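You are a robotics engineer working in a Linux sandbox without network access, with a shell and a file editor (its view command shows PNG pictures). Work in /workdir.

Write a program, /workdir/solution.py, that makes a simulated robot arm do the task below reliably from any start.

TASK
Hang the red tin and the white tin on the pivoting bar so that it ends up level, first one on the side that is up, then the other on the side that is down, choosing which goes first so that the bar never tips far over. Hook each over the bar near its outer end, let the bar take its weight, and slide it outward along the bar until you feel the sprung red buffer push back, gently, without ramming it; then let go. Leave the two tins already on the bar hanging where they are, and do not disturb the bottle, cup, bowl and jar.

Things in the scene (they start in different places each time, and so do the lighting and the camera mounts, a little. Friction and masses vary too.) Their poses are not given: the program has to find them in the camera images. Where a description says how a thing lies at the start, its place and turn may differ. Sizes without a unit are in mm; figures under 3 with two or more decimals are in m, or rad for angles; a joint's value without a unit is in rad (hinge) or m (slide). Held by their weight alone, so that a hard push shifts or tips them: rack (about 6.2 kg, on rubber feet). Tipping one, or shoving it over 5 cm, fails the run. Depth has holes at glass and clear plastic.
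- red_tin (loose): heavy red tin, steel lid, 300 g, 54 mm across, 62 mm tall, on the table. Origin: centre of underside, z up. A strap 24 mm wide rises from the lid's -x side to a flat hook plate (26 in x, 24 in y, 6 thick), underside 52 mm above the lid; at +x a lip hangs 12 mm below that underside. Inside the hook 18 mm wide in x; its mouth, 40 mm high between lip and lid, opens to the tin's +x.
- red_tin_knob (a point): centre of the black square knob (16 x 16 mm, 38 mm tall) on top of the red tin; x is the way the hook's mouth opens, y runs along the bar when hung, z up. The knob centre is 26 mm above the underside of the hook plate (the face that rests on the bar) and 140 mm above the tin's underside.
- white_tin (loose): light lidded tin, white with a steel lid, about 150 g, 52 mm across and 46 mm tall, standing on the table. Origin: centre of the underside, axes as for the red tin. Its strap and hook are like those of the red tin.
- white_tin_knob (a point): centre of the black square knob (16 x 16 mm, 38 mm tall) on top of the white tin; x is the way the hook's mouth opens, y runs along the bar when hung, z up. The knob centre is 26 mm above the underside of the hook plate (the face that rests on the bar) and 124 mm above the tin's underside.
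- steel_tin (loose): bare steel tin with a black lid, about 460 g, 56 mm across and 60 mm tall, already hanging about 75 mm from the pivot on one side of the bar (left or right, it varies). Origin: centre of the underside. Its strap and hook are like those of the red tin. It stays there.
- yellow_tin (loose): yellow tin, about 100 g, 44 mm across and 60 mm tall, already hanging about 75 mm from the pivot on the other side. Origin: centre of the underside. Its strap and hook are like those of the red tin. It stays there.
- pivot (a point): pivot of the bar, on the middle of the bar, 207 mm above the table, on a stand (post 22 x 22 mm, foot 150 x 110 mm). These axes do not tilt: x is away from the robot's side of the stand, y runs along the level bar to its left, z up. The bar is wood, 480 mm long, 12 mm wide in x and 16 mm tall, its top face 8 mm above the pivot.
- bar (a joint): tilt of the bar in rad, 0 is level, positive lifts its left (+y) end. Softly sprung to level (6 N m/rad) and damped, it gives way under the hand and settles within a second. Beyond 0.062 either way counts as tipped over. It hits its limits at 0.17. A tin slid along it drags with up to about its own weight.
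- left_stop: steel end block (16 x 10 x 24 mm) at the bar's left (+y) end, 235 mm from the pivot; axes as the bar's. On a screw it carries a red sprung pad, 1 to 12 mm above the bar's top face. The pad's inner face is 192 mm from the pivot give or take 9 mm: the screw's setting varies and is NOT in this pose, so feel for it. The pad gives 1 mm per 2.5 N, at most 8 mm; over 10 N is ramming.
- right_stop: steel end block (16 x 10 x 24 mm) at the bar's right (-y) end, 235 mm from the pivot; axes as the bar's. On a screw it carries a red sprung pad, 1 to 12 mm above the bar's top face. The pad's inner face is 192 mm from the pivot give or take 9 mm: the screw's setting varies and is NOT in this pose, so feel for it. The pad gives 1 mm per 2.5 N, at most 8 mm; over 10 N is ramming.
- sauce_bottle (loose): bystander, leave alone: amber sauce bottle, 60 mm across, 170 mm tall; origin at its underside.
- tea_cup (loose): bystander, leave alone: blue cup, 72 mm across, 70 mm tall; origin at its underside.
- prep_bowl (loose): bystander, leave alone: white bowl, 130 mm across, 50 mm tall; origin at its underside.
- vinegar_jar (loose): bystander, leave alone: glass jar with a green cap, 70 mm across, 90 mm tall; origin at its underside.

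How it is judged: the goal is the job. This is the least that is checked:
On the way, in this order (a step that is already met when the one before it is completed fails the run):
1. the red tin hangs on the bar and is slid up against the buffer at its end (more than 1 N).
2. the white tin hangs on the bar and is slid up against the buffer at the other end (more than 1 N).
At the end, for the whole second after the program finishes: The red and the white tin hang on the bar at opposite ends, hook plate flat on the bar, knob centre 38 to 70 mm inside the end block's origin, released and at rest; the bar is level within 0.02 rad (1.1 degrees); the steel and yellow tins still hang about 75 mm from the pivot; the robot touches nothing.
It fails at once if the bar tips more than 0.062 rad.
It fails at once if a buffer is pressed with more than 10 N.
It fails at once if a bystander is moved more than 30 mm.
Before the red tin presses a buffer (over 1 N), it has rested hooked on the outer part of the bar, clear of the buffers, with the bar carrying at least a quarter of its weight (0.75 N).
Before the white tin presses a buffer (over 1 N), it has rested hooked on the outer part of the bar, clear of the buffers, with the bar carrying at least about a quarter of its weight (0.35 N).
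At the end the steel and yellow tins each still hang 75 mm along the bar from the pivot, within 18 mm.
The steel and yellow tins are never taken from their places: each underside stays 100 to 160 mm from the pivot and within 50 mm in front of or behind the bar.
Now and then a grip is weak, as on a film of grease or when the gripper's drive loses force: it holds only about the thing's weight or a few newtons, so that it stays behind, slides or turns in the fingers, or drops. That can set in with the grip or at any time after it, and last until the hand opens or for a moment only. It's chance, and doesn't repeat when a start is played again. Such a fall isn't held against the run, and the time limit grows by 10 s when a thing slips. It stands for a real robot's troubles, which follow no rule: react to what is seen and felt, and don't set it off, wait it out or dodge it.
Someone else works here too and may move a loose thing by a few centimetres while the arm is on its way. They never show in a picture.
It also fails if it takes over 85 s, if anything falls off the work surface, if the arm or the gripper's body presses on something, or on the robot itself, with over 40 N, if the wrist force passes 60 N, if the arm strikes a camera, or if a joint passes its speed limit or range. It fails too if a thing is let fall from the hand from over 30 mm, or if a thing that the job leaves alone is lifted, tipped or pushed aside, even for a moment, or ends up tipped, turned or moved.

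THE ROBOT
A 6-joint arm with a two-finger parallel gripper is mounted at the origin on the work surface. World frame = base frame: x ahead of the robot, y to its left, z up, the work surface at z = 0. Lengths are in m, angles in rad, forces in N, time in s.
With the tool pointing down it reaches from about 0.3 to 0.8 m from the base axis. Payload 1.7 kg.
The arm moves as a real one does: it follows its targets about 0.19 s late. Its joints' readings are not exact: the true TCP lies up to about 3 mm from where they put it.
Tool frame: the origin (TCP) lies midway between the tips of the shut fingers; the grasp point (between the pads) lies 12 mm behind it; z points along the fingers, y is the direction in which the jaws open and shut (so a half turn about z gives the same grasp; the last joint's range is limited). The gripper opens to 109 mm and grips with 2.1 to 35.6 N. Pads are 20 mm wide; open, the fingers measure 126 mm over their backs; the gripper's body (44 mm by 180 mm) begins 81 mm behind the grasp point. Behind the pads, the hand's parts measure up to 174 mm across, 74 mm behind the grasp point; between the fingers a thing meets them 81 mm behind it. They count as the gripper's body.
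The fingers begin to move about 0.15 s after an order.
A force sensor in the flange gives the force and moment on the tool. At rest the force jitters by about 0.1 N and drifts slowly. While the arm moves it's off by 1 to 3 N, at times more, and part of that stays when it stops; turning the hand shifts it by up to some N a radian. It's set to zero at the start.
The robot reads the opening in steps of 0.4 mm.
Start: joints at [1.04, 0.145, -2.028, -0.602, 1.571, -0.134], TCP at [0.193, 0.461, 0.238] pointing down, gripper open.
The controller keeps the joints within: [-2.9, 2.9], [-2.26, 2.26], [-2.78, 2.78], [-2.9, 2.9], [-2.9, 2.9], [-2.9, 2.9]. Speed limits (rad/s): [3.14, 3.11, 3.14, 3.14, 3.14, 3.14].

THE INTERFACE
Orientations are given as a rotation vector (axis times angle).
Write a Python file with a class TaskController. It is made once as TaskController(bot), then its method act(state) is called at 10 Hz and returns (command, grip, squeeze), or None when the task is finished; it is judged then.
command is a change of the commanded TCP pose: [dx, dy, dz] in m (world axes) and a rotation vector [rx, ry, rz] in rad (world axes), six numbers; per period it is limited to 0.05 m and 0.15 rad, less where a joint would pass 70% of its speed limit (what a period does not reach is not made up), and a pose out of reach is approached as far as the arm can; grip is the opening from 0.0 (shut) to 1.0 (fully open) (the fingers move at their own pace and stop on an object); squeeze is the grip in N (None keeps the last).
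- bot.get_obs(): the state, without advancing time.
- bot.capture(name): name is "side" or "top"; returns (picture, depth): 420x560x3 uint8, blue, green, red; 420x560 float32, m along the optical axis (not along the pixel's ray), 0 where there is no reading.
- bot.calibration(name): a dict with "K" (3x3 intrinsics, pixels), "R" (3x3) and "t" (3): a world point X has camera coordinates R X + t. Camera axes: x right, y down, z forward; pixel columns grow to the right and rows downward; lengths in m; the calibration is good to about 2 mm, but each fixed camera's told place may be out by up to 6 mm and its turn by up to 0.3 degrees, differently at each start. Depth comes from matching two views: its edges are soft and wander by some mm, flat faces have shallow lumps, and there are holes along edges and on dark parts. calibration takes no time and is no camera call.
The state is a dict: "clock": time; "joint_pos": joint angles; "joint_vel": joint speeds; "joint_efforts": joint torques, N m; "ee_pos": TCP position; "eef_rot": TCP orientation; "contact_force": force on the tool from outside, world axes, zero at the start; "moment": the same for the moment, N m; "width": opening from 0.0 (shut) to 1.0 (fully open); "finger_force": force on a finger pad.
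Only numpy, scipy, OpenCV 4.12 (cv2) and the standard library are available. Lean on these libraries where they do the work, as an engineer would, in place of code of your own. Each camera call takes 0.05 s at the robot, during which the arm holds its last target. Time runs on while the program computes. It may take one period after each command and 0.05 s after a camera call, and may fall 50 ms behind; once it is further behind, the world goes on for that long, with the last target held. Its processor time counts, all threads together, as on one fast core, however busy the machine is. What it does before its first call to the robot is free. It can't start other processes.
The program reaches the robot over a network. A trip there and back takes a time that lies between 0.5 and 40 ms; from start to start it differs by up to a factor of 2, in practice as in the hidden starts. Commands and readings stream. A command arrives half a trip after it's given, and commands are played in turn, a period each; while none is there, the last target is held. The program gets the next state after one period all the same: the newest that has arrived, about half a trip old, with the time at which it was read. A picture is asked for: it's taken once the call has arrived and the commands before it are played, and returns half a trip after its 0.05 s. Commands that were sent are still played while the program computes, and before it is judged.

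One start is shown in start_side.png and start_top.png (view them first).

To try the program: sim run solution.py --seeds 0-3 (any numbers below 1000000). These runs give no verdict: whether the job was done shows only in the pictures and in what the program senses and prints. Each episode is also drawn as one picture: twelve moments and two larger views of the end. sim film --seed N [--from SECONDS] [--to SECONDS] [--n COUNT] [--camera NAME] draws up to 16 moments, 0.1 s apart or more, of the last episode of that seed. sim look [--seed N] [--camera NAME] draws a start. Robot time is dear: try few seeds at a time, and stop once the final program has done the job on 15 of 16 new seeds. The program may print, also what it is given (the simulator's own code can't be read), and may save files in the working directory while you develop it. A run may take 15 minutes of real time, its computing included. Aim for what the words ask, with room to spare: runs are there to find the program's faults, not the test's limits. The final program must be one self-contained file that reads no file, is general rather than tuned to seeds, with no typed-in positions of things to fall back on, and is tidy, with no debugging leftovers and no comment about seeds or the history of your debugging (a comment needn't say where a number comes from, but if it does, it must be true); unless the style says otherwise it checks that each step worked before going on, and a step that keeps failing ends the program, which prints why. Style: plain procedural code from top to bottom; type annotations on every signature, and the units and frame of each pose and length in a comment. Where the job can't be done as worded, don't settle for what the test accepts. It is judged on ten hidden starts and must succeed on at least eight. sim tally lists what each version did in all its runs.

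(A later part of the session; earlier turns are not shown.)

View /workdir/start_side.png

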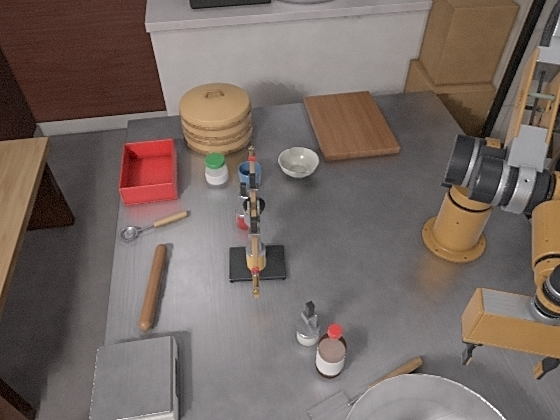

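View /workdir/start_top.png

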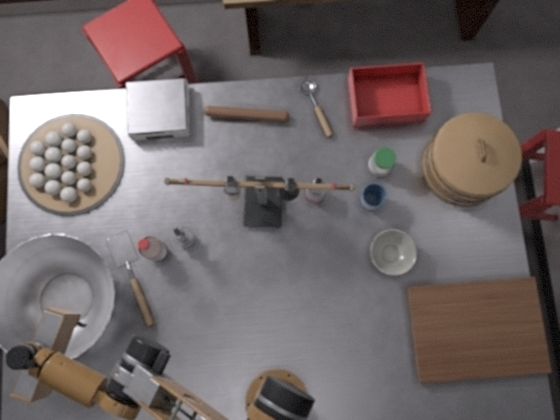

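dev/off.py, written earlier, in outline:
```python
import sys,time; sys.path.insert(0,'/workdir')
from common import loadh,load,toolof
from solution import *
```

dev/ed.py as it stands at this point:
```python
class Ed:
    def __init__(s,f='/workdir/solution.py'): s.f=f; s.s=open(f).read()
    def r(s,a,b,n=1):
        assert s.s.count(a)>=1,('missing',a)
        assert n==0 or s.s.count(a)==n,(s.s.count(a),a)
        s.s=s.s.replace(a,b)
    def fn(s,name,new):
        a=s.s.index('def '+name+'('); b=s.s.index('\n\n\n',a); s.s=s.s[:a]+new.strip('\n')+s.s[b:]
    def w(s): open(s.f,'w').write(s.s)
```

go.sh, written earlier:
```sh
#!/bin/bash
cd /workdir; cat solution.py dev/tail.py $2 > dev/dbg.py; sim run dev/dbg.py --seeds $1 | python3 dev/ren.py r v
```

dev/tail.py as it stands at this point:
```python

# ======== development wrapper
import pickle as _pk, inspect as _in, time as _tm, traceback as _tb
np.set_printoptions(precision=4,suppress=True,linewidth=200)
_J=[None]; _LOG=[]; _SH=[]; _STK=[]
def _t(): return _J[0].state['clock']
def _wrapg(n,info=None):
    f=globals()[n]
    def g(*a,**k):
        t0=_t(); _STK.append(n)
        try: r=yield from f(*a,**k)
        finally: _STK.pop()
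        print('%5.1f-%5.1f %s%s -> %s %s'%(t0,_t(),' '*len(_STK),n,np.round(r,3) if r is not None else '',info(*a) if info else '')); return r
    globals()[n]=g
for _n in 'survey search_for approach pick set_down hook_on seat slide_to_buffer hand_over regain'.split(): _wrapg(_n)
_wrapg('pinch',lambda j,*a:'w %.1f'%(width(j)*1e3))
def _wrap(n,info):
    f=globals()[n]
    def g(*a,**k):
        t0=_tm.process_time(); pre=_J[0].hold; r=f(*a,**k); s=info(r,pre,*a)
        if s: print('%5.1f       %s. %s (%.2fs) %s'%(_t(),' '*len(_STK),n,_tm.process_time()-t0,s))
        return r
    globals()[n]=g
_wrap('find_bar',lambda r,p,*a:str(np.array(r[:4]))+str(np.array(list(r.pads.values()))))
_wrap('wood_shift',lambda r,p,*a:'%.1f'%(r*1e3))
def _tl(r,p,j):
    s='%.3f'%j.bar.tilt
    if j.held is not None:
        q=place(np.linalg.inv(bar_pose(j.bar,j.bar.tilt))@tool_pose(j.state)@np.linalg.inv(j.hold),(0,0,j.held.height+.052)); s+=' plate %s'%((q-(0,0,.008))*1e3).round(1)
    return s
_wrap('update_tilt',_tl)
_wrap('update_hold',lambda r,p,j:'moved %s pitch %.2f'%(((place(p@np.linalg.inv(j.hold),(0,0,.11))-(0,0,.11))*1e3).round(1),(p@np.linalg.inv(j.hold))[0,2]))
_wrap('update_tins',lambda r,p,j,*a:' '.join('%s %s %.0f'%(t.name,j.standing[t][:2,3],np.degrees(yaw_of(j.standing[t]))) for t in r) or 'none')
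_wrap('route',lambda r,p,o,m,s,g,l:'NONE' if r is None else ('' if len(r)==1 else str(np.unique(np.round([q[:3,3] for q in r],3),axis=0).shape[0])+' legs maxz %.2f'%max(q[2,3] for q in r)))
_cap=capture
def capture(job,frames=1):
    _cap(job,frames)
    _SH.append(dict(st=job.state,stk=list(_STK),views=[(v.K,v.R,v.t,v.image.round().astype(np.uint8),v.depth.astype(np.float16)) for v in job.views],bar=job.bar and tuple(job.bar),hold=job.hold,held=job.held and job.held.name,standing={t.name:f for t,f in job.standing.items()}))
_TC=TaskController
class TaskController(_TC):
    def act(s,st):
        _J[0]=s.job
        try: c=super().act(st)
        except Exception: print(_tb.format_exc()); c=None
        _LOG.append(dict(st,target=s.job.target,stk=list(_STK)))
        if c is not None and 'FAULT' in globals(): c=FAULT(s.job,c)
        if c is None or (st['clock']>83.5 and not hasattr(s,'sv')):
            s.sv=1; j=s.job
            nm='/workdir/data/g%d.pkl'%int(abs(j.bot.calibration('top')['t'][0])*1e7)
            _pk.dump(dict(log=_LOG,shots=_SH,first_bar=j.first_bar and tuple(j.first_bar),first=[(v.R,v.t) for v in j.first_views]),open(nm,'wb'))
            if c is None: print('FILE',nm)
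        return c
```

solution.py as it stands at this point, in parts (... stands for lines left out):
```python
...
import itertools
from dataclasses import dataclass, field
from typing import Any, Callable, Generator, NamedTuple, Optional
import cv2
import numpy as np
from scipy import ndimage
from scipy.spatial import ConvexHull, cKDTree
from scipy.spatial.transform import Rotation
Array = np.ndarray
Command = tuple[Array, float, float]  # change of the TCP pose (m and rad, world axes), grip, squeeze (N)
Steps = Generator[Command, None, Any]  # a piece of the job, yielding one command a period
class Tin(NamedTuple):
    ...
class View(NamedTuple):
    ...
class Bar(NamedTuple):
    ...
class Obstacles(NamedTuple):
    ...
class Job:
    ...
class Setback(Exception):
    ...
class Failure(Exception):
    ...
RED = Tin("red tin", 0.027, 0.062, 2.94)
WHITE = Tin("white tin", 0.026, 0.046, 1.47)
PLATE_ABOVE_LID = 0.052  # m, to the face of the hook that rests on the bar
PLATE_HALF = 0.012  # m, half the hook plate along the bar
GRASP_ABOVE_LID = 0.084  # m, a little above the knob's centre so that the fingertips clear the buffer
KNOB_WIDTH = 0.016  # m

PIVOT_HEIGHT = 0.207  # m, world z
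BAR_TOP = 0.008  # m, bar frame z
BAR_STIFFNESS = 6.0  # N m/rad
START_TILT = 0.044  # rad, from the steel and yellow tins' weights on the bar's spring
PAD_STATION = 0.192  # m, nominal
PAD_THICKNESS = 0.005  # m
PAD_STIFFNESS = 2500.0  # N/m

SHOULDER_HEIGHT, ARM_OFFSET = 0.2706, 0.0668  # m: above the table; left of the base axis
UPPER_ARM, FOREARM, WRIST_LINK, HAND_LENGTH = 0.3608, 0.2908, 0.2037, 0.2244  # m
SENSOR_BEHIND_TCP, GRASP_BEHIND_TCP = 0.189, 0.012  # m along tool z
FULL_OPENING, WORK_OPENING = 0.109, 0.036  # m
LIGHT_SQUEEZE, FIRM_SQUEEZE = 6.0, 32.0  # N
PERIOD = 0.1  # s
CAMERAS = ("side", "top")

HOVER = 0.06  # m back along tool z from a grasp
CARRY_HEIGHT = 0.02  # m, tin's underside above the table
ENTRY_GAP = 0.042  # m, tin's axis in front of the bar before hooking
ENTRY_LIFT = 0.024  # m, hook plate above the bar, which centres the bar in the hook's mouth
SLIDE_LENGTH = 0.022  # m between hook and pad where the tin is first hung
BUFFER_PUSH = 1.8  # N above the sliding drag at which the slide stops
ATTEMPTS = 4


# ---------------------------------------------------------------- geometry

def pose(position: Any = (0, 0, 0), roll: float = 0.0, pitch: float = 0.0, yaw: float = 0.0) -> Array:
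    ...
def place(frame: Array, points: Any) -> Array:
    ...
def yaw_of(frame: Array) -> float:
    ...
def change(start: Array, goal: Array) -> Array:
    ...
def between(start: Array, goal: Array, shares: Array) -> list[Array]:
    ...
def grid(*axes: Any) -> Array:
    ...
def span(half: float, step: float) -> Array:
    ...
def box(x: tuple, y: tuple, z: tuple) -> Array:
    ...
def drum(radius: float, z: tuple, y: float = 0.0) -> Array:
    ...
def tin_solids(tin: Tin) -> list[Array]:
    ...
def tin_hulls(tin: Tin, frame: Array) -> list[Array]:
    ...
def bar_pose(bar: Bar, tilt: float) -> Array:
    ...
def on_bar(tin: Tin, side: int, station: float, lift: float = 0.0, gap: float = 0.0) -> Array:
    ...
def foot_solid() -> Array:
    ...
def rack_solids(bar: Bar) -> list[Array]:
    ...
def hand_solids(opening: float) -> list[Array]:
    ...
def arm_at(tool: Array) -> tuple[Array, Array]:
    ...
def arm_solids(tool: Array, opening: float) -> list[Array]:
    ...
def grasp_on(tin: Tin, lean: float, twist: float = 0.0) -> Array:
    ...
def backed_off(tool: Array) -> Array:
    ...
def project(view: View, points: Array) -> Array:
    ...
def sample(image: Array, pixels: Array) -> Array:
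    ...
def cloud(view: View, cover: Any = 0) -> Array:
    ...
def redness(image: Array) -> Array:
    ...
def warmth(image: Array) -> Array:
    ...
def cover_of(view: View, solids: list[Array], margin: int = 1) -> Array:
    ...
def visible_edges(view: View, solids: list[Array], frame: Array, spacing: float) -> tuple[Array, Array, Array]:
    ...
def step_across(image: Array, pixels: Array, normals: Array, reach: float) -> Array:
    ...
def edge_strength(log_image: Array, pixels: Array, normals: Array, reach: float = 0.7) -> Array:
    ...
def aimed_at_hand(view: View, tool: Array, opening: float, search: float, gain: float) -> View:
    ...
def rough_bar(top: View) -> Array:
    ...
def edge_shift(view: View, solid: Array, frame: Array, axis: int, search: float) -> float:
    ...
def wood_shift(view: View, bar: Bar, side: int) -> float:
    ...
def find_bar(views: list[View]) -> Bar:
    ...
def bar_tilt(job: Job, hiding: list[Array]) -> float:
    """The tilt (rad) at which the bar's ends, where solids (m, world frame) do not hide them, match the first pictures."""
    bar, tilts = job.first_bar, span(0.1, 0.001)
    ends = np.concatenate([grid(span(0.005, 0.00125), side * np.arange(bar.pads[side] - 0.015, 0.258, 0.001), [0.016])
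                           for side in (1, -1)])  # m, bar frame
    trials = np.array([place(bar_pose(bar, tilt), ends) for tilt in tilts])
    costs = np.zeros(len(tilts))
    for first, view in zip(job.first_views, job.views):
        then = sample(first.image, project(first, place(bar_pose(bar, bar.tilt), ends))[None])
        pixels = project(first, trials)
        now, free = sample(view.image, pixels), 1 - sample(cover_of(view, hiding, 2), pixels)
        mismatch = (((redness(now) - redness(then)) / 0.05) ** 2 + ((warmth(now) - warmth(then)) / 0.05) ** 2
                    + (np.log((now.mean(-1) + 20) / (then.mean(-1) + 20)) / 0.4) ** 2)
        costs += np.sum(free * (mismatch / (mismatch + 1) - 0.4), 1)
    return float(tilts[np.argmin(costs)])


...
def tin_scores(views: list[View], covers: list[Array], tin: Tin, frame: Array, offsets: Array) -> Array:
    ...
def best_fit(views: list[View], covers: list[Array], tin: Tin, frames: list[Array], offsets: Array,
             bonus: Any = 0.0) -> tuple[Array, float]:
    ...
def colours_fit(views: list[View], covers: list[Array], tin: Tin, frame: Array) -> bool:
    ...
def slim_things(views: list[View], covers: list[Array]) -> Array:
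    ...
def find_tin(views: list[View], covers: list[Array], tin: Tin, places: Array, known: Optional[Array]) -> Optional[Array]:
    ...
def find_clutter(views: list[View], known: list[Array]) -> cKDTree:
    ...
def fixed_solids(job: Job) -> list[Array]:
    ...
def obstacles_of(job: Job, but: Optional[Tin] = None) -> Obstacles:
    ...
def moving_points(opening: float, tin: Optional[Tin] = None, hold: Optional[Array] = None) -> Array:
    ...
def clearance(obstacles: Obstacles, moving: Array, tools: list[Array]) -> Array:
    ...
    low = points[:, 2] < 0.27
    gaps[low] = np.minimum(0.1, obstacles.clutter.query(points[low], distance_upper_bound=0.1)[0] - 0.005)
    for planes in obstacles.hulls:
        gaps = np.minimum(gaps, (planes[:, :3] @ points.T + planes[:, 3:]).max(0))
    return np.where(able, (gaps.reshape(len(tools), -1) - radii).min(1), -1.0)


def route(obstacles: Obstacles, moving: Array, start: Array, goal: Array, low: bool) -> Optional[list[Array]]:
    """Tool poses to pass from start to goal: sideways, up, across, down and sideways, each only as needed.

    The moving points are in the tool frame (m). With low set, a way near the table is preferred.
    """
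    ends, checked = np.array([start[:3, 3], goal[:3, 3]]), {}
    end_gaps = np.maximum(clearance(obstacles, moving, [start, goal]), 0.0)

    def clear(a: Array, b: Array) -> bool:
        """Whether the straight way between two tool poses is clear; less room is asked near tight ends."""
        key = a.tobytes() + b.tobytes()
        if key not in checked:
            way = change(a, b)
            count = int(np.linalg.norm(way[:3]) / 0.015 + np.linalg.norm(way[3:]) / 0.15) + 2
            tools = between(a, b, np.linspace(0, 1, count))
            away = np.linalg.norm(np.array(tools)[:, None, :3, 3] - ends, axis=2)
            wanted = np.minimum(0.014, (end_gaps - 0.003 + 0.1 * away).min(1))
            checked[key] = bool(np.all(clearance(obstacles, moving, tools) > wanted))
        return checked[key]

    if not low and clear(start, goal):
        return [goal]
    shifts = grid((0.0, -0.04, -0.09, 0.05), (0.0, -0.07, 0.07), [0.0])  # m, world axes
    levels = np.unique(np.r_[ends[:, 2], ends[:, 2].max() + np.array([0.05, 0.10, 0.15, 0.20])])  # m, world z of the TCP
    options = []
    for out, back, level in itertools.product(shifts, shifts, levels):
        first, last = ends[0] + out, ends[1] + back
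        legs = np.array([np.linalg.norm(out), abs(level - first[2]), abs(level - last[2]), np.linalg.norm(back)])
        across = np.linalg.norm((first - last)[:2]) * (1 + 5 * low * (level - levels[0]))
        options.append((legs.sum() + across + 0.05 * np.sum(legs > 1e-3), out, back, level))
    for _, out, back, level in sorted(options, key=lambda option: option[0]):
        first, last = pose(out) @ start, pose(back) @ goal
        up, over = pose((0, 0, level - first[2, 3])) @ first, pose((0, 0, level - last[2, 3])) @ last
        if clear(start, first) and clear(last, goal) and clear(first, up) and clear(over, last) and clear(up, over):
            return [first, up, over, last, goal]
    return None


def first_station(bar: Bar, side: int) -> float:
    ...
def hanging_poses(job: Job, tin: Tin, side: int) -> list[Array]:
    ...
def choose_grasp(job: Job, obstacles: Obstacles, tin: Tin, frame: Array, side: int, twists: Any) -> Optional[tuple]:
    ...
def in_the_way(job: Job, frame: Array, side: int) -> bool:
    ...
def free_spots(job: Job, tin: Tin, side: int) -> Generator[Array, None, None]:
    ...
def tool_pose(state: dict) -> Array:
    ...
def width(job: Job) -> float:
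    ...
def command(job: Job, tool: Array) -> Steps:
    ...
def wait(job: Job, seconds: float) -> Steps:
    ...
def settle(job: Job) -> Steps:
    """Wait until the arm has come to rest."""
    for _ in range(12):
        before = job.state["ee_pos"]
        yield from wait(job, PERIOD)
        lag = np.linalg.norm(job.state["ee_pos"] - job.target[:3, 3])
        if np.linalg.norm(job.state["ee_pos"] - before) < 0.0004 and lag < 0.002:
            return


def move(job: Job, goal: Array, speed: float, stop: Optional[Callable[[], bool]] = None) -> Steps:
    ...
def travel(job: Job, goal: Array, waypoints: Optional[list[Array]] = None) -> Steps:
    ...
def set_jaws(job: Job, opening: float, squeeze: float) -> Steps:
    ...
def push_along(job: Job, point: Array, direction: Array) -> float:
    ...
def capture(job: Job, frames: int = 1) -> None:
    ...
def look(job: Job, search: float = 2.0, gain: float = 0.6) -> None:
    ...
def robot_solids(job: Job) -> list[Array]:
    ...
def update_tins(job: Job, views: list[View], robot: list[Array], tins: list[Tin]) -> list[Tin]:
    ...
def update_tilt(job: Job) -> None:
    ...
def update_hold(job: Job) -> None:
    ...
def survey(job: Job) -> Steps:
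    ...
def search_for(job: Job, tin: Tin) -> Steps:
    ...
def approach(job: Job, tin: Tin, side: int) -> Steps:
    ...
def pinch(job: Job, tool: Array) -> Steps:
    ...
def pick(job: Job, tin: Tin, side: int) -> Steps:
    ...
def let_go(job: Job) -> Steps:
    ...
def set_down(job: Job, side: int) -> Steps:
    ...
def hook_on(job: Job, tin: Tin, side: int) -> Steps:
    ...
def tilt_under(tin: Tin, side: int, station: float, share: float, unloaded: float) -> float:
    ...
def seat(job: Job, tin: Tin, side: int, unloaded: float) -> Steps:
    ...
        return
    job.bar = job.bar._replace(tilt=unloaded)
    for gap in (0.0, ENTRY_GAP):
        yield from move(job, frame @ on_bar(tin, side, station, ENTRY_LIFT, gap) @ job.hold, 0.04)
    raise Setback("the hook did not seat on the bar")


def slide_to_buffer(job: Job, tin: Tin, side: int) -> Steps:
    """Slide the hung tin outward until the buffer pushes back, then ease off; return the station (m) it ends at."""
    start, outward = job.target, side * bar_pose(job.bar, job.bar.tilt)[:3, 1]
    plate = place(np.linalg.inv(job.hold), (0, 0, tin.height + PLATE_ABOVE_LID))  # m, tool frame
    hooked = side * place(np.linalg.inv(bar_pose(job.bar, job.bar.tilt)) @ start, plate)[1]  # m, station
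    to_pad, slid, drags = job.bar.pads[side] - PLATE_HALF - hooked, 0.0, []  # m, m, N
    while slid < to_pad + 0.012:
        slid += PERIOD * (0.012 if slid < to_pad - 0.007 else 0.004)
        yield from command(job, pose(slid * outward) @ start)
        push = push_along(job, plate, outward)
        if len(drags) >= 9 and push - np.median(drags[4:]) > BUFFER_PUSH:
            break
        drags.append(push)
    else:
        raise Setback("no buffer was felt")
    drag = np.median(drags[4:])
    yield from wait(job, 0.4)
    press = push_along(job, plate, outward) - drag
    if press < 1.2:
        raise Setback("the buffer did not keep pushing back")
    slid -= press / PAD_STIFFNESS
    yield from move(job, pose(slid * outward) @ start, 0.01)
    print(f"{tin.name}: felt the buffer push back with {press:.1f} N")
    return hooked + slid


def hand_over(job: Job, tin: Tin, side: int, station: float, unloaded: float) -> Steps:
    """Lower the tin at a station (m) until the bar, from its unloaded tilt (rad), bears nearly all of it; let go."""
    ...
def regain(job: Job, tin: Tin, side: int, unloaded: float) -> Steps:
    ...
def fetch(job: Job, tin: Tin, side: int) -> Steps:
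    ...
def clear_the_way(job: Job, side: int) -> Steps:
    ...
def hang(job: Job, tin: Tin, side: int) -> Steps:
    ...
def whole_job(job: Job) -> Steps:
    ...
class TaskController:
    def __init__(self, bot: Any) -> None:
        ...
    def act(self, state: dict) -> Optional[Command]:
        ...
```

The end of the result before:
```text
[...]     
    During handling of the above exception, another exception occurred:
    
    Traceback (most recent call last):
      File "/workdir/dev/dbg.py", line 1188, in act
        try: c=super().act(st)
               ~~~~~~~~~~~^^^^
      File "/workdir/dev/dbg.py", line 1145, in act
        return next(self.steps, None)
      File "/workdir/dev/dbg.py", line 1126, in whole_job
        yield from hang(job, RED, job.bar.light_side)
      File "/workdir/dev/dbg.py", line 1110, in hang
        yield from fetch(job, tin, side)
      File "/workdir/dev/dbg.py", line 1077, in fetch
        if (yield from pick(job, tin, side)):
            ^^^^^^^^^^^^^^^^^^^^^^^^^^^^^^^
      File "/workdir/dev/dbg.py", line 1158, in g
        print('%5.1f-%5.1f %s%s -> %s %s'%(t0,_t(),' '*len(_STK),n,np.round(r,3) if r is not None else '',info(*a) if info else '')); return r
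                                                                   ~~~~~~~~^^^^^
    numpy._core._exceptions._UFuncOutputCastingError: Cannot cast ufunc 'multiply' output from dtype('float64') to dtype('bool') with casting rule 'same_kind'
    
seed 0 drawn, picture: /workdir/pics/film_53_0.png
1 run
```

```bash
cd /workdir/dev; sed -i 's/np.round(r,3) if r is not None/np.round(np.array(r,float),3) if r is not None/' tail.py; ./go.sh 7; cat > t9.py <<'E'
from off import *
np.set_printoptions(precision=3,suppress=True,linewidth=200)
job=mk(11); tin=RED; side=job.bar.light_side; f=job.standing[tin]; hold=grasp_on(tin,-.45); ob=obstacles_of(job,tin); mv=moving_points(.016,tin,hold)
s=pose((0,0,.02))@f@hold; g=hanging_poses(job,tin,side)[0]@hold
W=[s,pose((.05,0,0))@s,pose((.05,0,.27))@s,pose((-.04,0,.16))@g,pose((-.04,0,0))@g,g]
for a,b in zip(W,W[1:]):
    T=between(a,b,np.linspace(0,1,10)); print(clearance(ob,mv,T),arm_at(b)[1],b[:3,3])
E
python3 t9.py
```

```text
seed 7: ran (44.42 s, 2.08 s of it while the program computed)
  peaks (forces smoothed over 0.04 s; joint_speed as a share of its limit): {'wrist_N': 4.66, 'joint_speed': 0.33}
  printed:
      2.8        . wood_shift (0.00s) 2.0
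      2.8        . wood_shift (0.00s) 2.3
      2.8        . find_bar (0.07s) [ 0.6779 -0.0509 -0.0657  0.044 ][0.1875 0.1895]
      2.8        . update_tins (1.14s) red tin [0.5535 0.0658] 25 white tin [ 0.3972 -0.1645] -11
      0.0-  2.8 survey ->  
      5.3         . update_tins (0.19s) red tin [0.5525 0.0658] 25 white tin [ 0.3982 -0.1645] -11
      2.8-  5.3  approach -> [0.45 0.   1.  ] 
      5.3-  7.2  pinch -> 0.006 w 15.9
      2.8-  7.8 pick -> 1.0 
      7.8        . route (0.04s) 3 legs maxz 0.27
     10.2        . update_hold (0.19s) moved [-0.7  0.  -0. ] pitch 0.00
     10.2        . wood_shift (0.00s) 0.0
      7.8- 12.0 hook_on ->  
     12.9        . update_tilt (0.15s) 0.043 plate [  0.5 153.5  14.1]
     13.7        . update_tilt (0.14s) 0.044 plate [  0.4 153.7   2.9]
     14.6        . update_tilt (0.15s) -0.009 plate [  0.4 153.9   0.5]
     15.4        . update_tilt (0.16s) -0.022 plate [  0.1 154.1   1.1]
     12.0- 15.4 seat ->  
    red tin: felt the buffer push back with 3.7 N
     15.4- 19.1 slide_to_buffer -> 0.175 
     19.4        . update_tilt (0.16s) -0.021 plate [  0.3 176.4   0.9]
     21.8        . update_tilt (0.18s) -0.032
     19.1- 21.8 hand_over ->  
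     24.1         . update_tins (0.12s) white tin [ 0.3962 -0.1605] -11
     21.8- 24.1  approach -> [0.15 0.   1.  ] 
     24.1- 26.1  pinch -> 0.006 w 15.9
     21.8- 26.7 pick -> 1.0 
     26.7        . route (0.03s) 3 legs maxz 0.26
     29.2        . update_hold (0.20s) moved [-0.7 -0.  -0. ] pitch 0.00
     29.2        . wood_shift (0.00s) -2.3
     26.7- 31.1 hook_on ->  
     32.3        . update_tilt (0.15s) -0.030 plate [   0.2 -155.2   14.2]
     33.1        . update_tilt (0.14s) -0.031 plate [   0.3 -155.2    3. ]
     33.9        . update_tilt (0.13s) 0.000 plate [   0.3 -155.     1. ]
     34.5        . update_tilt (0.17s) 0.004 plate [   0.  -155.2    0.9]
     31.1- 34.5 seat ->  
    white tin: felt the buffer push back with 3.9 N
     34.5- 38.7 slide_to_buffer -> 0.178 
     39.0        . update_tilt (0.15s) 0.000 plate [   0.3 -179.1    0.5]
     41.4        . update_tilt (0.12s) 0.006
     38.7- 41.4 hand_over ->  
     43.0       . update_tilt (0.15s) 0.005
    done: both tins hang and the bar is tilted by 0.005 rad
seed 7 drawn, picture: /workdir/pics/film_54_7.png
1 run
[0.014 0.016 0.019 0.025 0.03  0.03  0.035 0.035 0.035 0.035] [ 0.088  0.741 -1.148  0.131] [0.598 0.113 0.155]
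[ 0.035  0.035  0.035  0.035  0.035  0.035  0.035 -1.    -1.    -1.   ] [ 0.088  0.863 -0.     1.157] [0.598 0.113 0.425]
[-1.    -1.    -1.     0.033  0.032  0.035  0.029  0.028  0.032  0.035] [-0.571  0.207 -1.071  0.69 ] [ 0.393 -0.232  0.427]
[0.035 0.035 0.035 0.035 0.035 0.035 0.035 0.023 0.015 0.014] [-0.571  0.201 -1.636  0.131] [ 0.393 -0.232  0.267]
[0.014 0.016 0.018 0.02  0.022 0.024 0.022 0.018 0.013 0.012] [-0.534  0.3   -1.501  0.175] [ 0.433 -0.232  0.267]
```

View /workdir/pics/film_54_7.png

```bash
cd /workdir/dev; cat > tr.py <<'E'
import sys; sys.path.insert(0,'/workdir')
import pickle
from solution import *
np.set_printoptions(precision=2,suppress=True,linewidth=220)
r=pickle.load(open(f'../data/r{sys.argv[1]}.pkl','rb')); b=Bar(*r['first_bar']); F=bar_pose(b,0); I=np.linalg.inv(F)
names=sys.argv[2].split(',')
for l in r['log']:
    if set(l['stk'])&set(names) and (len(sys.argv)<4 or float(sys.argv[3])<l['clock']<float(sys.argv[4])):
        j=Job(None,l,None,0,0); p=place(I,l['ee_pos'])*1e3; t=place(I,l['target'][:3,3])*1e3; sd=np.sign(p[1])
        print('%.1f %-8s'%(l['clock'],l['stk'][-1][:8]),p,t-p,'F',l['contact_force']@F[:3,:3],'out %.2f in %.2f'%(push_along(j,np.array([0,0,.017]),sd*F[:3,1]),push_along(j,np.array([0,0,.04]),F[:3,0])),'w %.1f'%(l['width']*109))
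E
python3 tr.py 7 slide_to_buffer,hand_over
```

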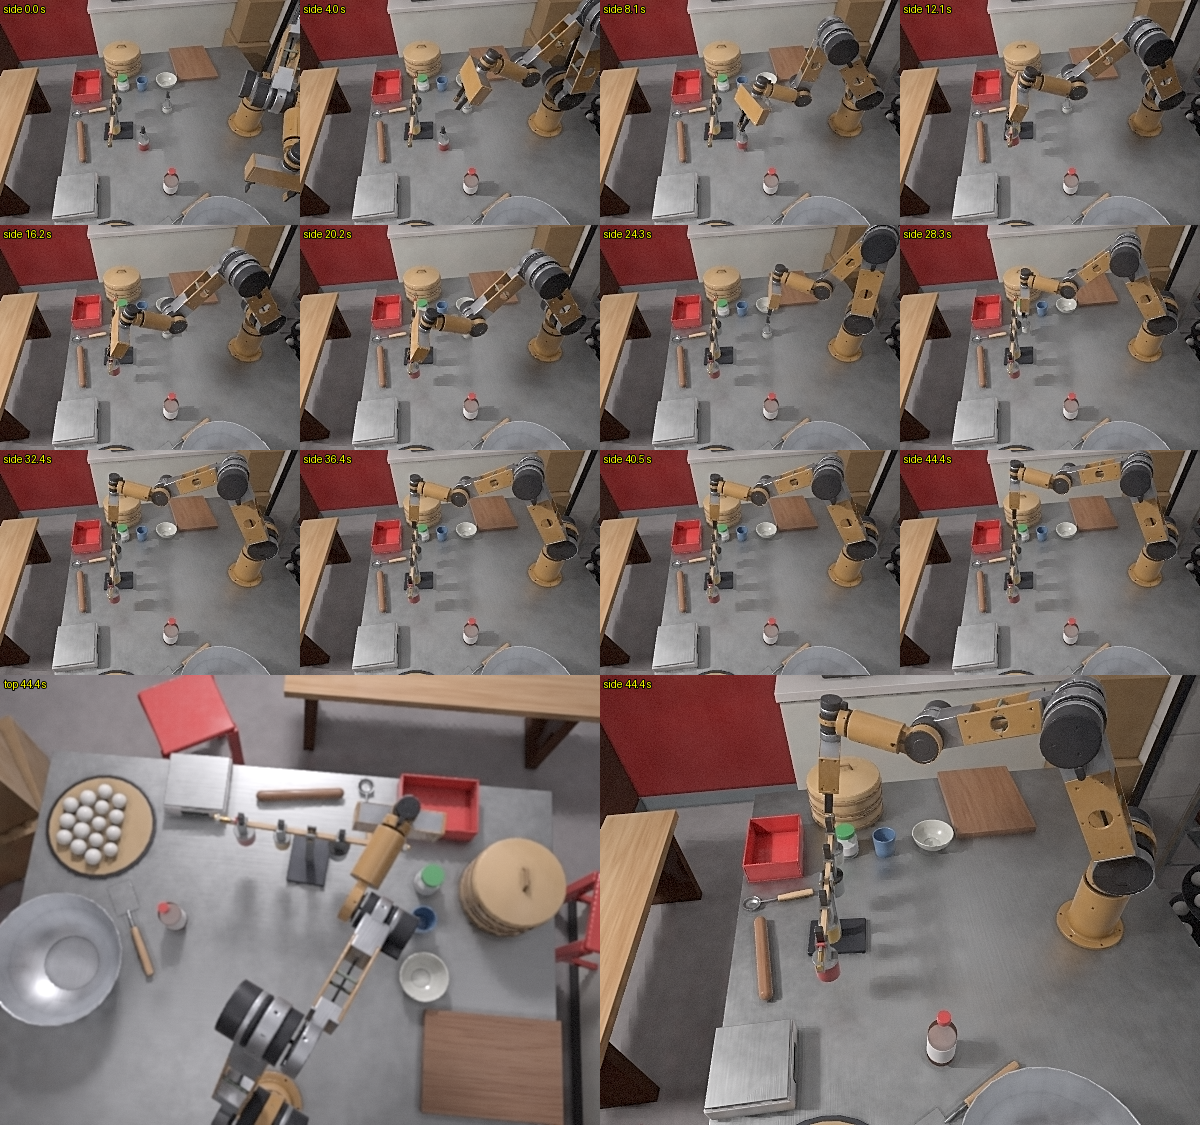

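```text
15.2 slide_to [  6.04 154.54  26.16] [ 0.15  0.43 -0.59] F [-1.87 -3.11  0.88] out -0.16 in 1.87 w 15.9
15.5 slide_to [  6.35 154.22  26.4 ] [-0.16  1.95 -0.86] F [-2.12 -2.84  0.66] out -0.37 in 1.79 w 15.9
15.6 slide_to [  6.39 154.26  26.46] [-0.2   3.1  -0.95] F [-2.1  -4.36  0.48] out 0.80 in 1.92 w 15.9
15.7 slide_to [  6.47 155.11  26.53] [-0.28  3.46 -1.04] F [-1.39 -4.83  0.16] out 0.85 in 1.48 w 15.9
15.8 slide_to [  6.45 156.36  26.32] [-0.26  3.41 -0.86] F [-1.31 -3.88  0.17] out 0.78 in 1.47 w 15.9
15.9 slide_to [  6.43 157.68  26.27] [-0.24  3.29 -0.83] F [-1.85 -3.9   0.79] out 0.85 in 1.46 w 15.9
16.0 slide_to [  6.41 158.96  26.28] [-0.22  3.2  -0.87] F [-1.65 -3.96  0.94] out 0.88 in 1.39 w 15.9
16.1 slide_to [  6.4  160.2   26.27] [-0.21  3.17 -0.88] F [-1.63 -3.98  0.12] out 0.87 in 1.49 w 15.9
16.2 slide_to [  6.4  161.41  26.25] [-0.2   3.16 -0.89] F [-1.4  -4.23  0.03] out 0.89 in 1.48 w 15.9
16.3 slide_to [  6.39 162.61  26.22] [-0.2   3.15 -0.88] F [-1.58 -4.33  0.03] out 0.92 in 1.44 w 15.9
16.4 slide_to [  6.39 163.81  26.19] [-0.2   3.15 -0.88] F [-1.25 -4.42  0.41] out 0.91 in 1.46 w 15.9
16.5 slide_to [  6.39 165.02  26.16] [-0.2   3.15 -0.88] F [-1.28 -4.02  0.34] out 0.87 in 1.49 w 15.9
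16.6 slide_to [  6.39 166.22  26.13] [-0.2   3.15 -0.88] F [-1.42 -4.37  0.41] out 0.93 in 1.52 w 15.9
16.7 slide_to [  6.39 167.42  26.11] [-0.2   2.35 -0.86] F [-1.3  -4.18  0.09] out 0.89 in 1.53 w 15.9
16.8 slide_to [  6.39 168.61  26.08] [-0.2   1.55 -0.84] F [-0.96 -4.09  0.18] out 0.86 in 1.51 w 15.9
16.9 slide_to [  6.38 169.57  26.05] [-0.19  0.99 -0.82] F [-1.32 -4.21 -0.03] out 0.89 in 1.53 w 15.9
17.0 slide_to [  6.38 170.14  26.04] [-0.19  0.83 -0.82] F [-1.37 -4.4   0.28] out 0.93 in 1.55 w 15.9
17.1 slide_to [  6.39 170.55  26.04] [-0.2   0.81 -0.83] F [-1.52 -4.35  0.01] out 0.91 in 1.56 w 15.9
17.2 slide_to [  6.39 170.95  26.04] [-0.2   0.81 -0.84] F [-1.46 -4.51  0.18] out 0.89 in 1.52 w 15.9
17.3 slide_to [  6.4  171.36  26.03] [-0.2   0.81 -0.84] F [-1.62 -4.38  0.07] out 0.88 in 1.52 w 15.9
17.4 slide_to [  6.4  171.77  26.03] [-0.21  0.79 -0.84] F [-1.49 -4.57  0.36] out 0.87 in 1.51 w 15.9
17.5 slide_to [  6.39 172.18  26.02] [-0.2   0.78 -0.84] F [-1.39 -4.13  0.02] out 0.86 in 1.53 w 15.9
17.6 slide_to [  6.39 172.59  26.01] [-0.2   0.78 -0.84] F [-1.41 -4.35  0.4 ] out 0.83 in 1.53 w 15.9
17.7 slide_to [  6.39 172.99  26.  ] [-0.2   0.77 -0.84] F [-1.36 -4.26  0.24] out 0.84 in 1.57 w 15.9
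17.8 slide_to [  6.39 173.39  25.99] [-0.2   0.77 -0.84] F [-1.22 -4.21 -0.32] out 0.88 in 1.54 w 15.9
17.9 slide_to [  6.39 173.79  25.98] [-0.2   0.77 -0.84] F [-1.31 -3.85  0.14] out 0.82 in 1.57 w 15.9
18.0 slide_to [  6.39 174.19  25.97] [-0.2   0.77 -0.84] F [-1.47 -4.1   0.43] out 0.82 in 1.56 w 15.9
18.1 slide_to [  6.39 174.58  25.97] [-0.2   0.78 -0.84] F [-1.78 -4.34  0.06] out 0.93 in 1.57 w 15.9
18.2 slide_to [  6.4  174.86  25.93] [-0.21  0.9  -0.82] F [-1.89 -4.78  0.35] out 1.43 in 1.60 w 15.9
18.3 slide_to [  6.42 175.12  25.89] [-0.23  1.04 -0.79] F [-1.78 -5.28  0.26] out 1.88 in 1.61 w 15.9
18.4 slide_to [  6.43 175.41  25.86] [-0.24  1.15 -0.77] F [-1.83 -5.88  0.49] out 2.43 in 1.63 w 15.9
18.5 slide_to [  6.44 175.73  25.84] [-0.25  0.84 -0.75] F [-1.51 -6.32  0.42] out 3.04 in 1.70 w 15.9
18.6 slide_to [  6.45 176.05  25.83] [-0.26  0.51 -0.73] F [-1.83 -7.12  0.14] out 3.63 in 1.73 w 15.9
18.7 slide_to [  6.45 176.31  25.82] [-0.26  0.25 -0.73] F [-1.75 -7.42  0.19] out 4.13 in 1.68 w 15.9
18.8 slide_to [  6.45 176.44  25.84] [-0.26  0.13 -0.74] F [-1.31 -7.81  0.15] out 4.33 in 1.70 w 15.9
18.9 slide_to [  6.45 176.52  25.87] [-0.26 -0.68 -0.76] F [-1.66 -7.76  0.16] out 4.54 in 1.71 w 15.9
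19.0 slide_to [  6.45 176.57  25.88] [-0.26 -1.47 -0.76] F [-1.59 -8.18 -0.16] out 4.68 in 1.65 w 15.9
19.1 hand_ove [  6.45 176.57  25.88] [-0.26 -1.48 -0.75] F [-1.49 -8.12 -0.28] out 4.64 in 1.67 w 15.9
19.2 hand_ove [  6.45 176.57  25.88] [-0.26 -1.38 -1.42] F [-1.67 -8.23 -0.21] out 4.64 in 1.67 w 15.9
19.5 hand_ove [  6.42 176.79  25.86] [-0.23 -1.43 -2.64] F [-1.17 -8.36 -0.21] out 5.09 in 1.47 w 15.9
19.6 hand_ove [  6.42 176.8   25.87] [-0.23 -1.35 -3.31] F [-1.86 -8.43 -0.32] out 5.00 in 1.41 w 15.9
19.7 hand_ove [  6.49 176.23  25.75] [-0.3  -0.78 -3.2 ] F [-1.17 -6.11 -0.05] out 3.06 in 1.66 w 15.9
19.8 hand_ove [  6.54 175.36  24.53] [-0.35  0.09 -1.98] F [-1.54 -3.27  0.51] out 0.80 in 1.62 w 15.9
19.9 hand_ove [  6.43 175.22  23.4 ] [-0.24  0.23 -0.84] F [-1.09 -3.48  1.02] out 0.59 in 0.53 w 15.9
20.0 hand_ove [  6.33 175.3   22.97] [-0.13  0.15 -0.42] F [-0.5  -4.25  1.21] out 1.19 in 0.29 w 15.9
20.1 hand_ove [  6.32 175.36  22.96] [-0.13  0.09 -0.41] F [-1.59 -4.14  1.41] out 1.73 in 1.16 w 15.9
20.2 hand_ove [  6.38 175.54  23.15] [-0.19 -0.09 -0.6 ] F [-1.41 -4.47  1.13] out 1.77 in 1.54 w 15.9
20.3 hand_ove [  6.39 175.74  23.24] [-0.2  -0.29 -0.69] F [-1.39 -3.43  1.01] out 0.25 in 1.35 w 17.7
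20.4 hand_ove [  6.36 176.1   23.36] [-0.17 -0.65 -0.81] F [-1.64 -3.48  1.07] out 0.29 in 1.34 w 30.3
20.5 hand_ove [  6.36 176.19  23.41] [-2.11 -0.61  3.14] F [-1.55 -3.15  1.08] out 0.25 in 1.30 w 35.5
20.6 hand_ove [  6.37 176.2   23.43] [-6.95 -0.26 13.12] F [-1.49 -3.29  1.37] out 0.26 in 1.31 w 35.9
20.7 hand_ove [  6.34 176.22  23.52] [-13.21   0.18  26.02] F [-1.09 -3.75  0.72] out 0.29 in 1.30 w 35.9
20.8 hand_ove [  4.24 176.39  27.47] [-17.4    0.46  35.07] F [-0.33 -2.73  0.77] out 0.22 in 1.36 w 35.9
20.9 hand_ove [ -0.74 176.65  37.37] [-17.26   0.55  35.17] F [-0.98 -3.87  0.16] out 0.28 in 1.39 w 35.9
21.0 hand_ove [ -6.17 177.19  51.77] [-13.76   0.15  24.77] F [-0.96 -3.98 -0.23] out 0.29 in 1.41 w 35.9
21.1 hand_ove [-11.55 177.71  64.78] [-8.39 -0.37 11.76] F [-0.63 -3.34  0.77] out 0.31 in 1.39 w 35.9
21.2 hand_ove [-15.83 177.98  73.68] [-4.1  -0.64  2.85] F [-0.95 -2.92  0.69] out 0.28 in 1.39 w 35.9
21.3 hand_ove [-18.15 177.99  77.23] [-1.78 -0.65 -0.7 ] F [-1.61 -2.89  0.71] out 0.30 in 1.40 w 35.9
21.4 hand_ove [-19.13 177.85  76.92] [-0.81 -0.51 -0.39] F [-1.25 -3.14  0.74] out 0.25 in 1.32 w 35.9
21.5 hand_ove [-19.51 177.75  76.21] [-0.43 -0.41  0.33] F [-0.87 -2.88  0.51] out 0.21 in 1.34 w 35.9
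34.4 slide_to [  -3.   -155.5    29.12] [ 0.26 -1.41  0.02] F [-0.89 -3.12  0.33] out -0.25 in 0.73 w 15.9
34.7 slide_to [  -2.62 -155.31   29.7 ] [-0.12 -2.8  -0.56] F [-0.66 -3.25  0.3 ] out -0.60 in 0.69 w 15.9
34.8 slide_to [  -2.55 -155.44   29.86] [-0.19 -3.87 -0.73] F [-1.07 -2.85  0.  ] out -0.05 in 0.53 w 15.9
34.9 slide_to [  -2.48 -156.44   30.19] [-0.27 -4.06 -1.06] F [-0.76 -3.02 -0.24] out -0.14 in 0.54 w 15.9
35.0 slide_to [  -2.5  -157.72   30.02] [-0.24 -3.99 -0.89] F [-0.31 -2.57 -0.38] out -0.11 in 0.46 w 15.9
35.1 slide_to [  -2.54 -158.92   29.86] [-0.2  -3.99 -0.74] F [-0.42 -3.18  0.06] out -0.09 in 0.46 w 15.9
35.2 slide_to [  -2.55 -160.17   29.87] [-0.19 -3.94 -0.76] F [-0.66 -3.11 -0.25] out -0.23 in 0.55 w 15.9
35.3 slide_to [  -2.54 -161.35   29.92] [-0.2  -3.96 -0.8 ] F [-0.75 -2.73  0.37] out -0.08 in 0.44 w 15.9
35.4 slide_to [  -2.53 -162.52   29.93] [-0.21 -3.99 -0.83] F [-0.5 -3.1  0.5] out -0.04 in 0.45 w 15.9
35.5 slide_to [  -2.54 -163.75   29.93] [-0.2  -3.96 -0.83] F [-0.73 -2.93  0.08] out -0.09 in 0.44 w 15.9
35.6 slide_to [  -2.53 -164.91   29.92] [-0.21 -4.   -0.83] F [-0.65 -2.86  0.21] out -0.08 in 0.43 w 15.9
35.7 slide_to [  -2.55 -166.16   29.92] [-0.19 -3.95 -0.83] F [-0.88 -2.6  -0.2 ] out -0.05 in 0.48 w 15.9
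35.8 slide_to [  -2.54 -167.33   29.92] [-0.21 -3.98 -0.83] F [-0.71 -2.46 -0.49] out -0.07 in 0.45 w 15.9
35.9 slide_to [  -2.54 -168.52   29.91] [-0.21 -3.18 -0.83] F [-0.67 -2.49  0.07] out -0.02 in 0.48 w 15.9
36.0 slide_to [  -2.54 -169.73   29.91] [-0.2  -2.38 -0.82] F [-1.02 -2.63 -0.51] out -0.09 in 0.50 w 15.9
36.1 slide_to [  -2.54 -170.66   29.89] [-0.2  -1.85 -0.81] F [-0.52 -2.89 -0.01] out -0.08 in 0.41 w 15.9
36.2 slide_to [  -2.55 -171.24   29.88] [-0.19 -1.67 -0.8 ] F [-0.74 -2.66  0.28] out -0.07 in 0.46 w 15.9
36.3 slide_to [  -2.54 -171.68   29.9 ] [-0.2  -1.63 -0.82] F [-0.81 -2.85  0.31] out -0.07 in 0.49 w 15.9
36.4 slide_to [  -2.54 -172.09   29.91] [-0.2  -1.62 -0.84] F [-0.81 -2.64 -0.05] out -0.20 in 0.53 w 15.9
36.5 slide_to [  -2.53 -172.45   29.91] [-0.22 -1.65 -0.84] F [-0.83 -2.41 -0.01] out -0.07 in 0.47 w 15.9
36.6 slide_to [  -2.53 -172.88   29.91] [-0.21 -1.62 -0.84] F [-0.89 -3.06 -0.15] out -0.10 in 0.51 w 15.9
36.7 slide_to [  -2.54 -173.31   29.9 ] [-0.2  -1.6  -0.83] F [-0.79 -2.86 -0.09] out -0.06 in 0.47 w 15.9
36.8 slide_to [  -2.55 -173.73   29.9 ] [-0.2  -1.58 -0.83] F [-0.97 -2.77  0.06] out -0.13 in 0.50 w 15.9
36.9 slide_to [  -2.53 -174.08   29.9 ] [-0.21 -1.62 -0.83] F [-0.92 -2.78  0.03] out -0.07 in 0.48 w 15.9
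37.0 slide_to [  -2.53 -174.5    29.9 ] [-0.21 -1.61 -0.83] F [-0.86 -2.91  0.22] out -0.08 in 0.51 w 15.9
37.1 slide_to [  -2.54 -174.92   29.9 ] [-0.2  -1.59 -0.83] F [-0.28 -2.93 -0.13] out -0.11 in 0.46 w 15.9
37.2 slide_to [  -2.55 -175.33   29.89] [-0.2  -1.57 -0.83] F [-0.45 -2.82 -0.02] out -0.09 in 0.46 w 15.9
37.3 slide_to [  -2.53 -175.68   29.89] [-0.21 -1.63 -0.83] F [-0.41 -2.94  0.03] out -0.12 in 0.49 w 15.9
37.4 slide_to [  -2.53 -176.1    29.89] [-0.21 -1.61 -0.83] F [-0.46 -2.69  0.26] out -0.08 in 0.47 w 15.9
37.5 slide_to [  -2.54 -176.52   29.89] [-0.2  -1.59 -0.83] F [-0.6  -2.47 -0.02] out -0.04 in 0.47 w 15.9
37.6 slide_to [  -2.55 -176.93   29.89] [-0.2  -1.57 -0.83] F [-0.16 -2.74 -0.16] out -0.08 in 0.47 w 15.9
37.7 slide_to [  -2.53 -177.26   29.88] [-0.21 -1.64 -0.82] F [-0.23 -2.22 -0.5 ] out 0.09 in 0.54 w 15.9
37.8 slide_to [  -2.52 -177.54   29.83] [-0.22 -1.77 -0.77] F [-0.25 -1.91 -0.24] out 0.58 in 0.57 w 15.9
37.9 slide_to [  -2.52 -177.8    29.77] [-0.22 -1.9  -0.72] F [-0.86 -1.53 -0.43] out 1.11 in 0.64 w 15.9
38.0 slide_to [  -2.52 -178.1    29.73] [-0.22 -2.   -0.68] F [-0.53 -0.97 -0.13] out 1.64 in 0.70 w 15.9
38.1 slide_to [  -2.51 -178.42   29.69] [-0.23 -1.69 -0.64] F [-0.75 -0.28 -0.28] out 2.30 in 0.78 w 15.9
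38.2 slide_to [  -2.51 -178.75   29.67] [-0.23 -1.35 -0.62] F [-0.84  0.6  -0.07] out 2.93 in 0.87 w 15.9
38.3 slide_to [  -2.51 -179.     29.65] [-0.23 -1.11 -0.6 ] F [-0.95  0.99 -0.04] out 3.49 in 0.89 w 15.9
38.4 slide_to [  -2.5  -179.13   29.68] [-0.24 -0.98 -0.63] F [-1.46  1.2  -0.49] out 3.71 in 0.99 w 15.9
38.5 slide_to [  -2.5  -179.21   29.72] [-0.24 -0.12 -0.66] F [-1.27  1.19 -0.61] out 3.86 in 1.03 w 15.9
38.6 slide_to [  -2.5  -179.27   29.74] [-0.24  0.71 -0.68] F [-1.15  1.41 -0.52] out 3.94 in 1.02 w 15.9
38.7 hand_ove [  -2.5  -179.27   29.74] [-0.24  0.71 -0.68] F [-1.19  1.38 -0.45] out 3.94 in 1.02 w 15.9
38.8 hand_ove [  -2.5  -179.27   29.74] [-0.24  0.59 -1.45] F [-1.15  1.38 -0.35] out 3.95 in 1.03 w 15.9
39.1 hand_ove [  -2.53 -179.36   29.74] [-0.21  0.55 -2.22] F [-0.84  1.68 -0.26] out 4.12 in 0.79 w 15.9
39.2 hand_ove [  -2.53 -179.36   29.74] [-0.21  0.55 -2.22] F [-0.87  1.46 -0.29] out 4.15 in 0.80 w 15.9
39.3 hand_ove [  -2.38 -178.97   29.76] [-0.36  0.16 -2.24] F [-1.4   0.59 -0.53] out 3.04 in 1.30 w 15.9
39.4 hand_ove [  -2.2  -178.54   29.8 ] [-0.54 -0.27 -2.28] F [-1.57 -0.78 -0.3 ] out 1.98 in 1.41 w 15.9
39.5 hand_ove [  -2.09 -178.27   29.83] [-0.65 -0.54 -2.31] F [-1.27 -1.42 -0.43] out 1.39 in 1.20 w 15.9
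39.6 hand_ove [  -2.02 -178.13   29.83] [-0.72 -0.68 -2.32] F [-1.72 -1.49  0.09] out 1.04 in 1.16 w 15.9
39.7 hand_ove [  -2.01 -178.04   29.35] [-0.73 -0.77 -1.83] F [-1.26 -2.19  0.57] out 0.67 in 0.86 w 15.9
39.8 hand_ove [  -2.01 -178.01   29.03] [-0.73 -0.8  -1.51] F [-1.02 -2.34  0.37] out 0.79 in 0.82 w 15.9
39.9 hand_ove [  -2.04 -178.15   28.95] [-0.7  -0.66 -1.44] F [-0.86 -1.61  0.77] out 1.43 in 0.58 w 15.9
40.0 hand_ove [  -2.09 -178.38   28.97] [-0.65 -0.43 -1.45] F [-0.81 -3.27  0.87] out -0.28 in 0.45 w 17.7
40.1 hand_ove [  -2.2  -178.78   28.98] [-0.55 -0.03 -1.46] F [-0.53 -3.27  0.7 ] out -0.36 in 0.43 w 30.3
40.2 hand_ove [  -2.23 -178.89   28.97] [-1.18  0.05  2.94] F [-0.25 -3.08  0.64] out -0.33 in 0.46 w 35.5
40.3 hand_ove [  -2.23 -178.9    28.97] [-2.86 -0.04 13.92] F [-0.56 -3.11  0.64] out -0.34 in 0.46 w 35.9
40.4 hand_ove [  -3.07 -178.56   27.9 ] [-4.2  -0.5  29.28] F [-0.65 -4.59  0.46] out -0.39 in 0.41 w 35.9
40.5 hand_ove [  -5.8  -177.76   27.81] [-3.64 -1.42 43.64] F [-0.45 -4.22 -1.47] out -0.47 in 0.53 w 35.9
40.6 hand_ove [  -6.98 -178.07   39.27] [-4.14 -1.19 43.17] F [-1.42 -3.38 -0.18] out -0.40 in 0.42 w 35.9
40.7 hand_ove [  -7.81 -178.67   55.92] [-3.98 -0.64 30.91] F [-1.01 -3.38  0.01] out -0.40 in 0.45 w 35.9
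40.8 hand_ove [  -9.51 -178.9    69.78] [-2.28 -0.41 17.05] F [-0.14 -2.5   0.16] out -0.39 in 0.47 w 35.9
40.9 hand_ove [ -10.71 -179.01   79.94] [-1.08 -0.3   6.88] F [-0.19 -3.39 -0.44] out -0.38 in 0.46 w 35.9
41.0 hand_ove [ -11.28 -179.01   85.03] [-0.51 -0.29  1.79] F [ 0.4  -3.49 -0.21] out -0.44 in 0.47 w 35.9
41.1 hand_ove [ -11.67 -178.89   85.95] [-0.12 -0.41  0.87] F [-0.61 -3.91  0.05] out -0.47 in 0.50 w 35.9
```

```bash
cd /workdir/dev; python3 - <<'E'
from ed import Ed
e=Ed()
e.r("BAR_STIFFNESS = 6.0  # N m/rad","BAR_STIFFNESS = 6.6  # N m/rad: the spring, plus the pull to level of tins that hang below the pivot")
e.r("START_TILT = 0.044  # rad, from the steel and yellow tins' weights on the bar's spring","START_TILT = 0.041  # rad, from the weights of the steel and yellow tins")
e.r("BUFFER_PUSH = 1.8","BUFFER_PUSH = 1.4")
e.r("grid(span(0.005, 0.00125), side * np.arange(bar.pads[side] - 0.015, 0.258, 0.001)","grid(span(0.005, 0.0025), side * np.arange(bar.pads[side] - 0.012, 0.258, 0.0015)")
e.r('''    """Wait until the arm has come to rest."""
    for _ in range(12):''','''    """Wait until the arm, which follows late, has come to rest."""
    yield from wait(job, 0.2)
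    for _ in range(10):''')
e.r('''def route(''','''def righted(tool: Array) -> Array:
    """The tool pose, turned upright about the jaws' axis if it leans away from the robot, which shortens the reach."""
    return tool @ pose(pitch=min(0.0, np.arcsin(-tool[2, 0]) * -1.0))


def route(''')
e.r("up, over = pose((0, 0, level - first[2, 3])) @ first, pose((0, 0, level - last[2, 3])) @ last","up, over = (pose((0, 0, level - end[2, 3])) @ (righted(end) if level > end[2, 3] + 0.1 else end)\n                    for end in (first, last))")
e.r("np.arcsin(-tool[2, 0]) * -1.0","np.arcsin(tool[2, 0])")
e.fn('slide_to_buffer','''
def slide_to_buffer(job: Job, tin: Tin, side: int) -> Steps:
    """Slide the hung tin outward until the buffer pushes back, then ease off; return the station (m) it ends at."""
    start, outward = job.target, side * bar_pose(job.bar, job.bar.tilt)[:3, 1]
    plate = place(np.linalg.inv(job.hold), (0, 0, tin.height + PLATE_ABOVE_LID))  # m, tool frame
    hooked = side * place(np.linalg.inv(bar_pose(job.bar, job.bar.tilt)) @ start, plate)[1]  # m, station
    to_pad, slid, pushes = job.bar.pads[side] - PLATE_HALF - hooked, 0.0, []  # m, m, N
    while slid < to_pad + 0.012:
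        slid += PERIOD * (0.010 if slid < to_pad - 0.006 else 0.003)
        yield from command(job, pose(slid * outward) @ start)
        pushes.append(push_along(job, plate, outward))
        if len(pushes) >= 10 and pushes[-1] - (drag := np.median(pushes[5:])) > BUFFER_PUSH:
            yield from wait(job, 0.4)
            press = push_along(job, plate, outward) - drag
            if press > BUFFER_PUSH:
                slid -= press / PAD_STIFFNESS
                yield from move(job, pose(slid * outward) @ start, 0.01)
                print(f"{tin.name}: felt the buffer push back with {press:.1f} N")
                return hooked + slid
    yield from move(job, start, 0.02)
    yield from settle(job)
    raise Setback("no buffer was felt")
''')
e.w()
E
python3 -c "
from off import *
t=grasp_on(RED,-.45); print(righted(t).round(2)); print(righted(grasp_on(RED,.45)).round(2))"; OMP_NUM_THREADS=1 python3 off.py | grep -E "None|-0.45"
```

```text
[[ 0.62  0.   -0.78 -0.01]
 [-0.   -1.   -0.   -0.  ]
 [-0.78  0.   -0.62  0.14]
 [ 0.    0.    0.    1.  ]]
[[ 0.9  -0.    0.43  0.01]
 [ 0.   -1.   -0.   -0.  ]
 [ 0.43  0.   -0.9   0.14]
 [ 0.    0.    0.    1.  ]]
   white tin [ 0.595 -0.044] yaw 9 rel [ 0.026 -0.15 ] grasp [-0.45 -0.2   0.  ] 0.10s to None 0.63s carry None 0.37s
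   red tin [0.554 0.114] yaw 9 rel [0.027 0.203] grasp [-0.45  0.    1.  ] 0.01s to None 0.44s carry None 0.38s
   white tin [0.451 0.005] yaw -16 rel [-0.207  0.012] grasp [0.3 0.  1. ] 0.02s to (1, 0.18) 0.01s carry None 0.12s
```

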